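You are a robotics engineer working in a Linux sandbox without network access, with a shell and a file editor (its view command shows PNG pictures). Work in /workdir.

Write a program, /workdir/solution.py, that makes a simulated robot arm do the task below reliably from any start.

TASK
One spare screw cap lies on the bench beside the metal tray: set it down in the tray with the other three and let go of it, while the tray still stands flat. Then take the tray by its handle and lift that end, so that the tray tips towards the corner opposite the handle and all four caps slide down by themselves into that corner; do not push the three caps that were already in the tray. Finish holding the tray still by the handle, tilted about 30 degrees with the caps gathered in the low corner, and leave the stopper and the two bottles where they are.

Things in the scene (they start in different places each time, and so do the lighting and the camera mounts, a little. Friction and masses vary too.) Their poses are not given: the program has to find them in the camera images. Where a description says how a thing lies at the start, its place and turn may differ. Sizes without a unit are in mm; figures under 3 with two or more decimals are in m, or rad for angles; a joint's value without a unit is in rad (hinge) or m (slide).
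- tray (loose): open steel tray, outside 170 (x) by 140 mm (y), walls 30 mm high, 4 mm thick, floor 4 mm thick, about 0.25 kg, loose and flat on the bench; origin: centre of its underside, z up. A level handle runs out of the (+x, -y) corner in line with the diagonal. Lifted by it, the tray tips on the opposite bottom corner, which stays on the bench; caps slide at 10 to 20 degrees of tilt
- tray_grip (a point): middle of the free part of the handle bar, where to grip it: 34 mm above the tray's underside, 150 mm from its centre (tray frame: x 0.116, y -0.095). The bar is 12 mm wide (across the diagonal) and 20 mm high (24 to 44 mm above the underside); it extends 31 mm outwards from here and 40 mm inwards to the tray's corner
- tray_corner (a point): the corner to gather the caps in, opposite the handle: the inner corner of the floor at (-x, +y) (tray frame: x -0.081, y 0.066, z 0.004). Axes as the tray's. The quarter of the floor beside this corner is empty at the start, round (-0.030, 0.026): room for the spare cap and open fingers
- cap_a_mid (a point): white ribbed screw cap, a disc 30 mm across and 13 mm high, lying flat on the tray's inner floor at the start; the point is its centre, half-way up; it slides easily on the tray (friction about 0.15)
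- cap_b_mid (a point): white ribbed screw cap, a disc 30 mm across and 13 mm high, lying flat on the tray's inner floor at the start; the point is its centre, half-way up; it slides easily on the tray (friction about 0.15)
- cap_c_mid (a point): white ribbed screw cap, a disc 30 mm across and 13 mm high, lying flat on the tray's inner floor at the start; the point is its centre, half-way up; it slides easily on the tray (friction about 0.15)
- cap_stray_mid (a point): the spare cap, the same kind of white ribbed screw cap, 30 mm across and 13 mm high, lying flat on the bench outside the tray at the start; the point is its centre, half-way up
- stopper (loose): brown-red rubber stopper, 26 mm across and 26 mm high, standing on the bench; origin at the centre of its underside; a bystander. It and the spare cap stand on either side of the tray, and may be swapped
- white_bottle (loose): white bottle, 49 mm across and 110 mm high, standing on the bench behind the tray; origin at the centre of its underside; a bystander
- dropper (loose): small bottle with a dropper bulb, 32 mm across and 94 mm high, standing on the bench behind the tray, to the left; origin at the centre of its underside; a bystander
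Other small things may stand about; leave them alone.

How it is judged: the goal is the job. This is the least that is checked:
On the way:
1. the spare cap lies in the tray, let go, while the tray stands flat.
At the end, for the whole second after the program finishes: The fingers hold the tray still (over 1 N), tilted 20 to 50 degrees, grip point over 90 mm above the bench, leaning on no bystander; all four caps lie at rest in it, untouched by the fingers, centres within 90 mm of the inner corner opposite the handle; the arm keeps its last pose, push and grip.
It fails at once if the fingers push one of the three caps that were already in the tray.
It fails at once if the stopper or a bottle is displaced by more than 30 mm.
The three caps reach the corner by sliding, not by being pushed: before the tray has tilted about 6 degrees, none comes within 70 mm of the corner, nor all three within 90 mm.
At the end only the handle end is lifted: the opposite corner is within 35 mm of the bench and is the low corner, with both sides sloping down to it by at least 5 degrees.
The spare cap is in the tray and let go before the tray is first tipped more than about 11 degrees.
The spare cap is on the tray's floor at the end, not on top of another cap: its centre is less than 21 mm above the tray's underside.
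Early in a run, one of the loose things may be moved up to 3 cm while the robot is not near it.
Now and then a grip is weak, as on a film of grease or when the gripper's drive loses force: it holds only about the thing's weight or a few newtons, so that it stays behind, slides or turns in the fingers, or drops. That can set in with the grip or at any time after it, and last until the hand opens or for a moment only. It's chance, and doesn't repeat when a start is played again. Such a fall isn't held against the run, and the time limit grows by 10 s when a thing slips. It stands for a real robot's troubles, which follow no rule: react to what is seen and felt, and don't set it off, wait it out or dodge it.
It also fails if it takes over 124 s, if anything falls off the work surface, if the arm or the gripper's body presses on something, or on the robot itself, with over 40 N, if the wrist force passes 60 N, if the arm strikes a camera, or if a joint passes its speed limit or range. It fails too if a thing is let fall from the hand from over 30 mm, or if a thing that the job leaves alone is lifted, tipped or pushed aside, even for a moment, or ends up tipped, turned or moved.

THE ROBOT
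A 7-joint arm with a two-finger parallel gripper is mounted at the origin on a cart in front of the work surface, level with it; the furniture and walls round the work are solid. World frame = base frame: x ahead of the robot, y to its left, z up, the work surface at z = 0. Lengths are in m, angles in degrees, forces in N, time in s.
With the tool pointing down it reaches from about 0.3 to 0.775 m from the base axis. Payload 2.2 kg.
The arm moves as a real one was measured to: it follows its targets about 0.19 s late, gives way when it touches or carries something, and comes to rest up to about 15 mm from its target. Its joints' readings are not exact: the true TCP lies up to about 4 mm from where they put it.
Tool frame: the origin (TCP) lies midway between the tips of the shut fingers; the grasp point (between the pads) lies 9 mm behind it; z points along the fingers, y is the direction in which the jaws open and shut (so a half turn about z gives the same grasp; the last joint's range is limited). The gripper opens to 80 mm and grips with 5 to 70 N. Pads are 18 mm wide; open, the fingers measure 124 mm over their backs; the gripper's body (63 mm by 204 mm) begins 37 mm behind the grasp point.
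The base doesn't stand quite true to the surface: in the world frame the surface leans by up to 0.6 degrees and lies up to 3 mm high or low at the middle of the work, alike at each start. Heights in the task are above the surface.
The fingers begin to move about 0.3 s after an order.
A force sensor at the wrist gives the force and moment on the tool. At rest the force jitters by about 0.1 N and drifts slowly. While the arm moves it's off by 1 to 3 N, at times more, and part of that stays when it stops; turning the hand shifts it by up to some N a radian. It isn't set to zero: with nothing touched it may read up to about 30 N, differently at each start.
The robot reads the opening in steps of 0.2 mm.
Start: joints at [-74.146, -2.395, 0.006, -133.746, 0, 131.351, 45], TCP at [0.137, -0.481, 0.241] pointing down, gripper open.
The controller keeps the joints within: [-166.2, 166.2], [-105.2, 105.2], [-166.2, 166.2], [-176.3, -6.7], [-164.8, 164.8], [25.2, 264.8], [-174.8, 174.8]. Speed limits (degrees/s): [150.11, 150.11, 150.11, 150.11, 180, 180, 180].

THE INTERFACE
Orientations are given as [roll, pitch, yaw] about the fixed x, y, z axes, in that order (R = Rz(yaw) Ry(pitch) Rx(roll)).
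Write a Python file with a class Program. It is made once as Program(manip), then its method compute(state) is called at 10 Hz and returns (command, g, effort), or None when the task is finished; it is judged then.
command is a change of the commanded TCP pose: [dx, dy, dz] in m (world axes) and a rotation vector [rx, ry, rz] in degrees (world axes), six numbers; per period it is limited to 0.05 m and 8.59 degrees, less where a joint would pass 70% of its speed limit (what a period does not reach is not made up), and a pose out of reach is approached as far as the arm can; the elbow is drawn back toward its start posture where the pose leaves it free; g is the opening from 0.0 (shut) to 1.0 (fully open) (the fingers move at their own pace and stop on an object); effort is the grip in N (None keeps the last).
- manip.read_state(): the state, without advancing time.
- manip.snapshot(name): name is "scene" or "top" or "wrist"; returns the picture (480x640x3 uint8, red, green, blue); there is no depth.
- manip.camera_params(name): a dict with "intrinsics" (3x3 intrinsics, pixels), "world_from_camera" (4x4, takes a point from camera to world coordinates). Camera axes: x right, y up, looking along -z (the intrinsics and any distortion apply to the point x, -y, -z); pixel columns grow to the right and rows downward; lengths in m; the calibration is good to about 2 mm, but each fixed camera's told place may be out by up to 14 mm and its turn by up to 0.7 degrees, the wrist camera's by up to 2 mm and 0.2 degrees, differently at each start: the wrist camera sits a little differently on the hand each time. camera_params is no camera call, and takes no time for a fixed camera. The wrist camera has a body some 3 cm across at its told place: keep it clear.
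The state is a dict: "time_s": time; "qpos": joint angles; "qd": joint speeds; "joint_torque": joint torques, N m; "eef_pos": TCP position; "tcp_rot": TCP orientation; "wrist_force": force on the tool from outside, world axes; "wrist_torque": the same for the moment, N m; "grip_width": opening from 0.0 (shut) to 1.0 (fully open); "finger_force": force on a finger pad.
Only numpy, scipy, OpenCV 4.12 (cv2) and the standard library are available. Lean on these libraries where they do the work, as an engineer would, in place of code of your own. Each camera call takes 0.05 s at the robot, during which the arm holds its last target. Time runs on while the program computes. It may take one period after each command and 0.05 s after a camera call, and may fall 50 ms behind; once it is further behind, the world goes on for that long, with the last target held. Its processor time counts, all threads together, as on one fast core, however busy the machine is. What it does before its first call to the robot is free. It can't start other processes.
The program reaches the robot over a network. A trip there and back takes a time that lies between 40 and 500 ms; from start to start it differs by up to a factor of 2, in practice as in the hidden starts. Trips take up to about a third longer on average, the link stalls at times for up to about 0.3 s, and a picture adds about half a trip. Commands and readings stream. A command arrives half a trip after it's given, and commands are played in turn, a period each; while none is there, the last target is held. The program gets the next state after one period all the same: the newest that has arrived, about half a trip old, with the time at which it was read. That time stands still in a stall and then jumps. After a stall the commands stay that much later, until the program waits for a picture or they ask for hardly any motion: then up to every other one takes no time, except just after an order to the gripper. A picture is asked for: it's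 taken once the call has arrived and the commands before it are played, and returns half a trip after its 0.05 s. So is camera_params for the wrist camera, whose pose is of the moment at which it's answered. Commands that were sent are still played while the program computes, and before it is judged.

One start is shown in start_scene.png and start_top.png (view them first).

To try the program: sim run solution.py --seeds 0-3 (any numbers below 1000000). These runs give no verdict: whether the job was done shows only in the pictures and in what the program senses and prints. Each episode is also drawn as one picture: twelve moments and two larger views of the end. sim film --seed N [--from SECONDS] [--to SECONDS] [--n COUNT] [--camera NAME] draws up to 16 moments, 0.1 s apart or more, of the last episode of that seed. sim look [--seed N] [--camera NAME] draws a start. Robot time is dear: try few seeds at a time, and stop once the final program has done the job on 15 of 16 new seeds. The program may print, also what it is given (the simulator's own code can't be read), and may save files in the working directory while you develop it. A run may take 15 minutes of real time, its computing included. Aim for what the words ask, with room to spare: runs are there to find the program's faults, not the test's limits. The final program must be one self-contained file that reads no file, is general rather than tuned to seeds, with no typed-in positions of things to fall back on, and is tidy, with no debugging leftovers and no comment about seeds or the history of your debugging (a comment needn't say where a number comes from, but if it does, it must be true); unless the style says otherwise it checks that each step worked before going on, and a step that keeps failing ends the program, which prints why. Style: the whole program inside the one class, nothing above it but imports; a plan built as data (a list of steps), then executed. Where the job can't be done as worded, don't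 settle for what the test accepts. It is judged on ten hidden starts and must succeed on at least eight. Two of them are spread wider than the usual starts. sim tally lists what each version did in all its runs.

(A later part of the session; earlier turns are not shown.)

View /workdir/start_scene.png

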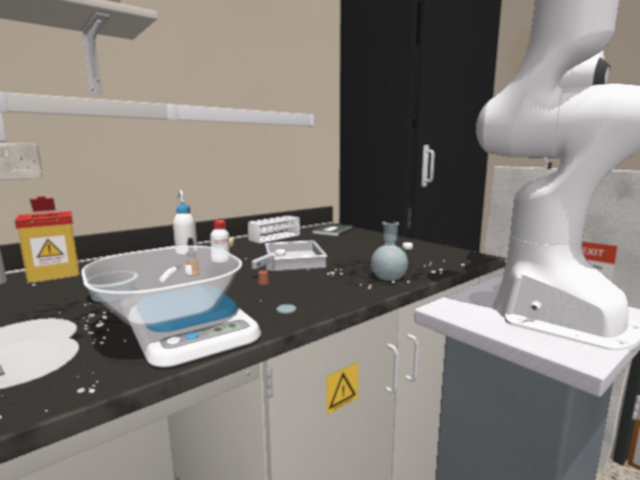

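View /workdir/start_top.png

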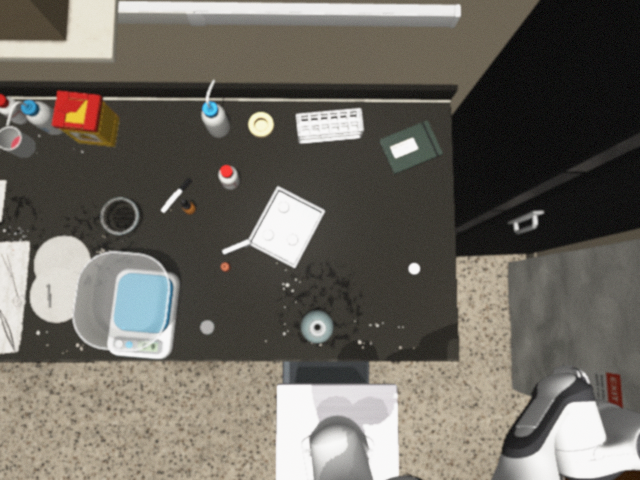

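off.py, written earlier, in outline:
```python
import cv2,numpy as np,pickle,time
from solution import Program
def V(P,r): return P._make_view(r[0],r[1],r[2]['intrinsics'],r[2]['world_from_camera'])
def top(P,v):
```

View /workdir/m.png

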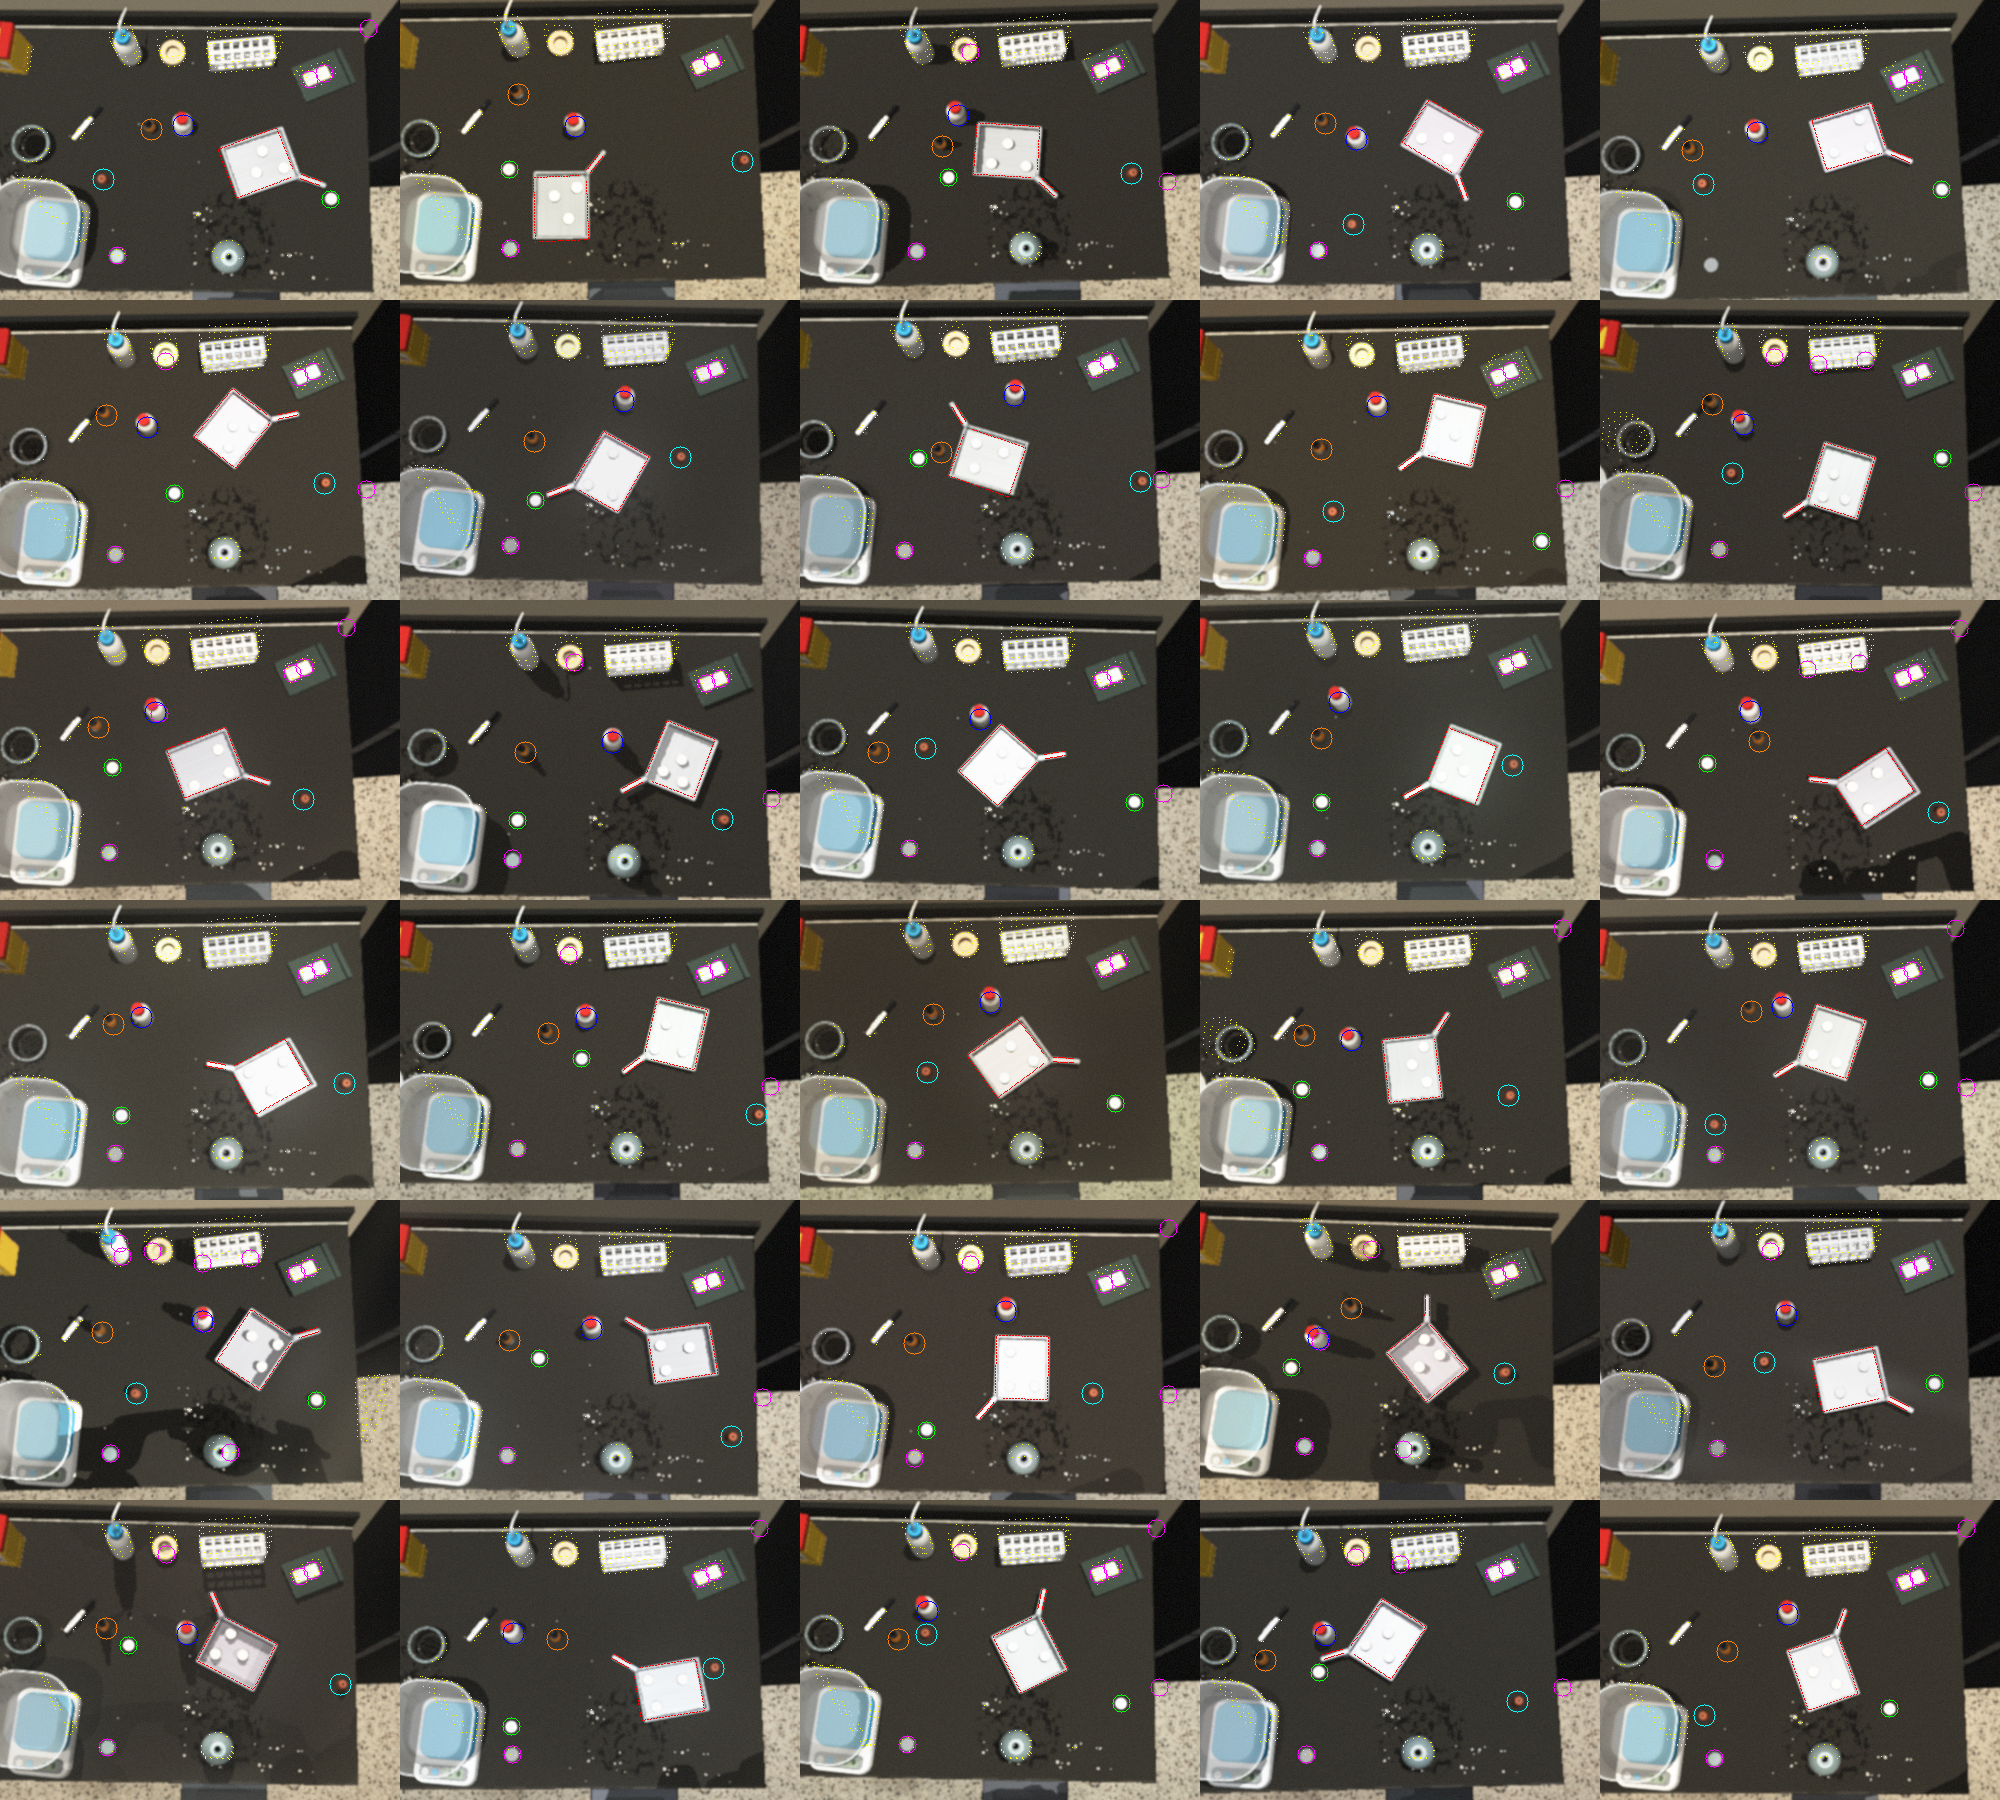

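```bash
cd /workdir; cat > cal.py <<'E'
from off import *
for rec in R:
  P=Program(None);top(P,V(P,rec[0]));t0=P.tray
  for e in (0,.001,.002,.003):
    for k in (3,5,6):
        v=V(P,rec[k]);P.TRAY_HALF=Program.TRAY_HALF+e
        rough=P._search_tray(v,P._square(t0,.07),t0[3]+np.arange(-27,28,3),.002)
        p,n=P._tray_outline()
        print(e,k,rough,P._fit_outline(v,lambda t:(P._tray_to_world(p,t),P._tray_to_world(n,t*[0,0,0,1])),rough,[1e-3,1e-3,1e-3,.5],(9,5,3)))
  for k in (2,7,8,9,10):
        v=V(P,rec[k]);P._find_bystanders(v)
        print(k,[(d,P._fit_cap(v,d)) for d in P._find_white_discs(v,P.SEARCH_AREA)],P.bystanders)
E
python3 cal.py
```

```text
[  0.635  -0.046   0.    164.   ] 3 5 445 1.82 2.03
0 3 [  0.631  -0.052   0.    164.   ] (array([  0.6372,  -0.0458,   0.017 , 165.063 ]), np.float64(0.9836956521739131))
0 5 [  0.635  -0.048   0.    164.   ] (array([  0.6364,  -0.0482,  -0.006 , 165.5502]), np.float64(0.717391304347826))
0 6 [  0.641  -0.048   0.    167.   ] (array([  0.6385,  -0.0484,  -0.0014, 165.431 ]), np.float64(0.7608695652173914))
0.001 3 [  0.633  -0.054   0.    164.   ] (array([  0.6364,  -0.0533,  -0.013 , 165.2393]), np.float64(0.7405405405405405))
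0.001 5 [  0.635  -0.05    0.    164.   ] (array([  0.6357,  -0.0484,  -0.0094, 165.5408]), np.float64(0.7243243243243244))
0.001 6 [  0.633  -0.048   0.    164.   ] (array([  0.6334,  -0.0465,   0.0035, 163.8466]), np.float64(0.372972972972973))
0.002 3 [  0.635  -0.046   0.    167.   ] (array([  0.6356,  -0.0461,   0.0078, 165.1428]), np.float64(1.0))
0.002 5 [  0.635  -0.04    0.    167.   ] (array([  0.6348,  -0.0404,   0.0062, 165.6364]), np.float64(0.7258064516129032))
0.002 6 [  0.635  -0.042   0.    167.   ] (array([  0.635 ,  -0.0405,   0.0061, 165.6804]), np.float64(0.9408602150537635))
0.003 3 [  0.635  -0.046   0.    167.   ] (array([  0.6349,  -0.0463,   0.0032, 165.1632]), np.float64(1.0))
0.003 5 [  0.635  -0.04    0.    167.   ] (array([  0.6342,  -0.0406,   0.003 , 165.6128]), np.float64(0.7486631016042781))
0.003 6 [  0.635  -0.042   0.    167.   ] (array([  0.635 ,  -0.0414,   0.0033, 165.6418]), np.float64(0.9786096256684492))
2 [(array([ 0.342, -0.27 ]), array([ 0.3374, -0.2695, -0.013 ]))] {'stopper': array([0.4226, 0.2865]), 'dropper': array([0.597 , 0.3205]), 'white bottle': array([0.7116, 0.1616])}
7 [(array([0.434, 0.436]), None)] {'stopper': array([0.4261, 0.2845]), 'dropper': array([0.6012, 0.324 ]), 'white bottle': array([0.7116, 0.1616])}
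8 [(array([ 0.342, -0.266]), array([ 0.3412, -0.2653, -0.0086]))] {'stopper': array([0.4261, 0.2845]), 'dropper': array([0.6012, 0.324 ]), 'white bottle': array([0.7116, 0.1616])}
9 [(array([ 0.344, -0.262]), array([ 0.3428, -0.262 , -0.0068]))] {'stopper': array([0.4261, 0.2845]), 'dropper': array([0.6012, 0.324 ]), 'white bottle': array([0.7116, 0.1616])}
10 [(array([ 0.344, -0.262]), array([ 0.3426, -0.2624, -0.0068]))] {'stopper': array([0.4261, 0.2845]), 'dropper': array([0.6012, 0.324 ]), 'white bottle': array([0.7116, 0.1616])}
[ 0.551  0.002  0.    64.   ] 3 5 355 1.71 1.92
0 3 [ 0.555 -0.006  0.    64.   ] (array([ 0.565 , -0.0017,  0.0169, 64.2725]), np.float64(0.9347826086956522))
0 5 [ 0.563  0.018  0.    64.   ] (array([ 0.5631,  0.0162, -0.0018, 64.5816]), np.float64(0.5706521739130435))
0 6 [ 0.569  0.     0.    64.   ] (array([ 0.5691,  0.001 , -0.0037, 64.6288]), np.float64(0.7065217391304348))
0.001 3 [ 0.563 -0.002  0.    64.   ] (array([ 0.5643, -0.0018,  0.0122, 64.2585]), np.float64(0.9459459459459459))
0.001 5 [ 0.563  0.002  0.    64.   ] (array([ 0.5636,  0.0021,  0.0086, 64.6283]), np.float64(0.7675675675675676))
0.001 6 [ 0.563  0.     0.    64.   ] (array([ 0.5617,  0.0019,  0.0092, 64.7077]), np.float64(0.7621621621621621))
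0.002 3 [ 0.563 -0.002  0.    64.   ] (array([ 0.5636, -0.002 ,  0.0075, 64.2527]), np.float64(0.956989247311828))
0.002 5 [ 0.563  0.002  0.    64.   ] (array([ 0.5629,  0.0021,  0.0057, 64.598 ]), np.float64(0.7634408602150538))
0.002 6 [ 0.563  0.     0.    64.   ] (array([ 0.5618,  0.0011,  0.006 , 64.6396]), np.float64(0.8225806451612904))
0.003 3 [ 0.563 -0.002  0.    64.   ] (array([ 0.563 , -0.0021,  0.0028, 64.2505]), np.float64(0.9625668449197861))
0.003 5 [ 0.563  0.002  0.    64.   ] (array([ 0.5622,  0.002 ,  0.0027, 64.5685]), np.float64(0.7754010695187166))
0.003 6 [ 0.563  0.     0.    64.   ] (array([ 0.562 ,  0.0002,  0.003 , 64.597 ]), np.float64(0.8181818181818182))
2 [] {'stopper': array([ 0.4809, -0.2892]), 'white bottle': array([0.6008, 0.1366]), 'dropper': array([0.6114, 0.3615])}
7 [(array([0.6  , 0.286]), array([ 0.6012,  0.2857, -0.0044])), (array([0.434, 0.438]), None)] {'stopper': array([ 0.4809, -0.2892]), 'white bottle': array([0.6202, 0.1358]), 'dropper': array([0.6354, 0.3678])}
8 [(array([0.598, 0.288]), array([ 0.5985,  0.287 , -0.0003])), (array([0.63, 0.11]), None)] {'stopper': array([ 0.4809, -0.2892]), 'white bottle': array([0.6202, 0.1358]), 'dropper': array([0.6346, 0.3703])}
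9 [(array([0.596, 0.288]), array([0.5966, 0.289 , 0.0002]))] {'stopper': array([ 0.4809, -0.2892]), 'white bottle': array([0.6202, 0.1358]), 'dropper': array([0.6329, 0.3737])}
10 [(array([0.596, 0.288]), array([ 0.5964,  0.289 , -0.0004]))] {'stopper': array([ 0.4809, -0.2892]), 'white bottle': array([0.6202, 0.1358]), 'dropper': array([0.6328, 0.3736])}
```

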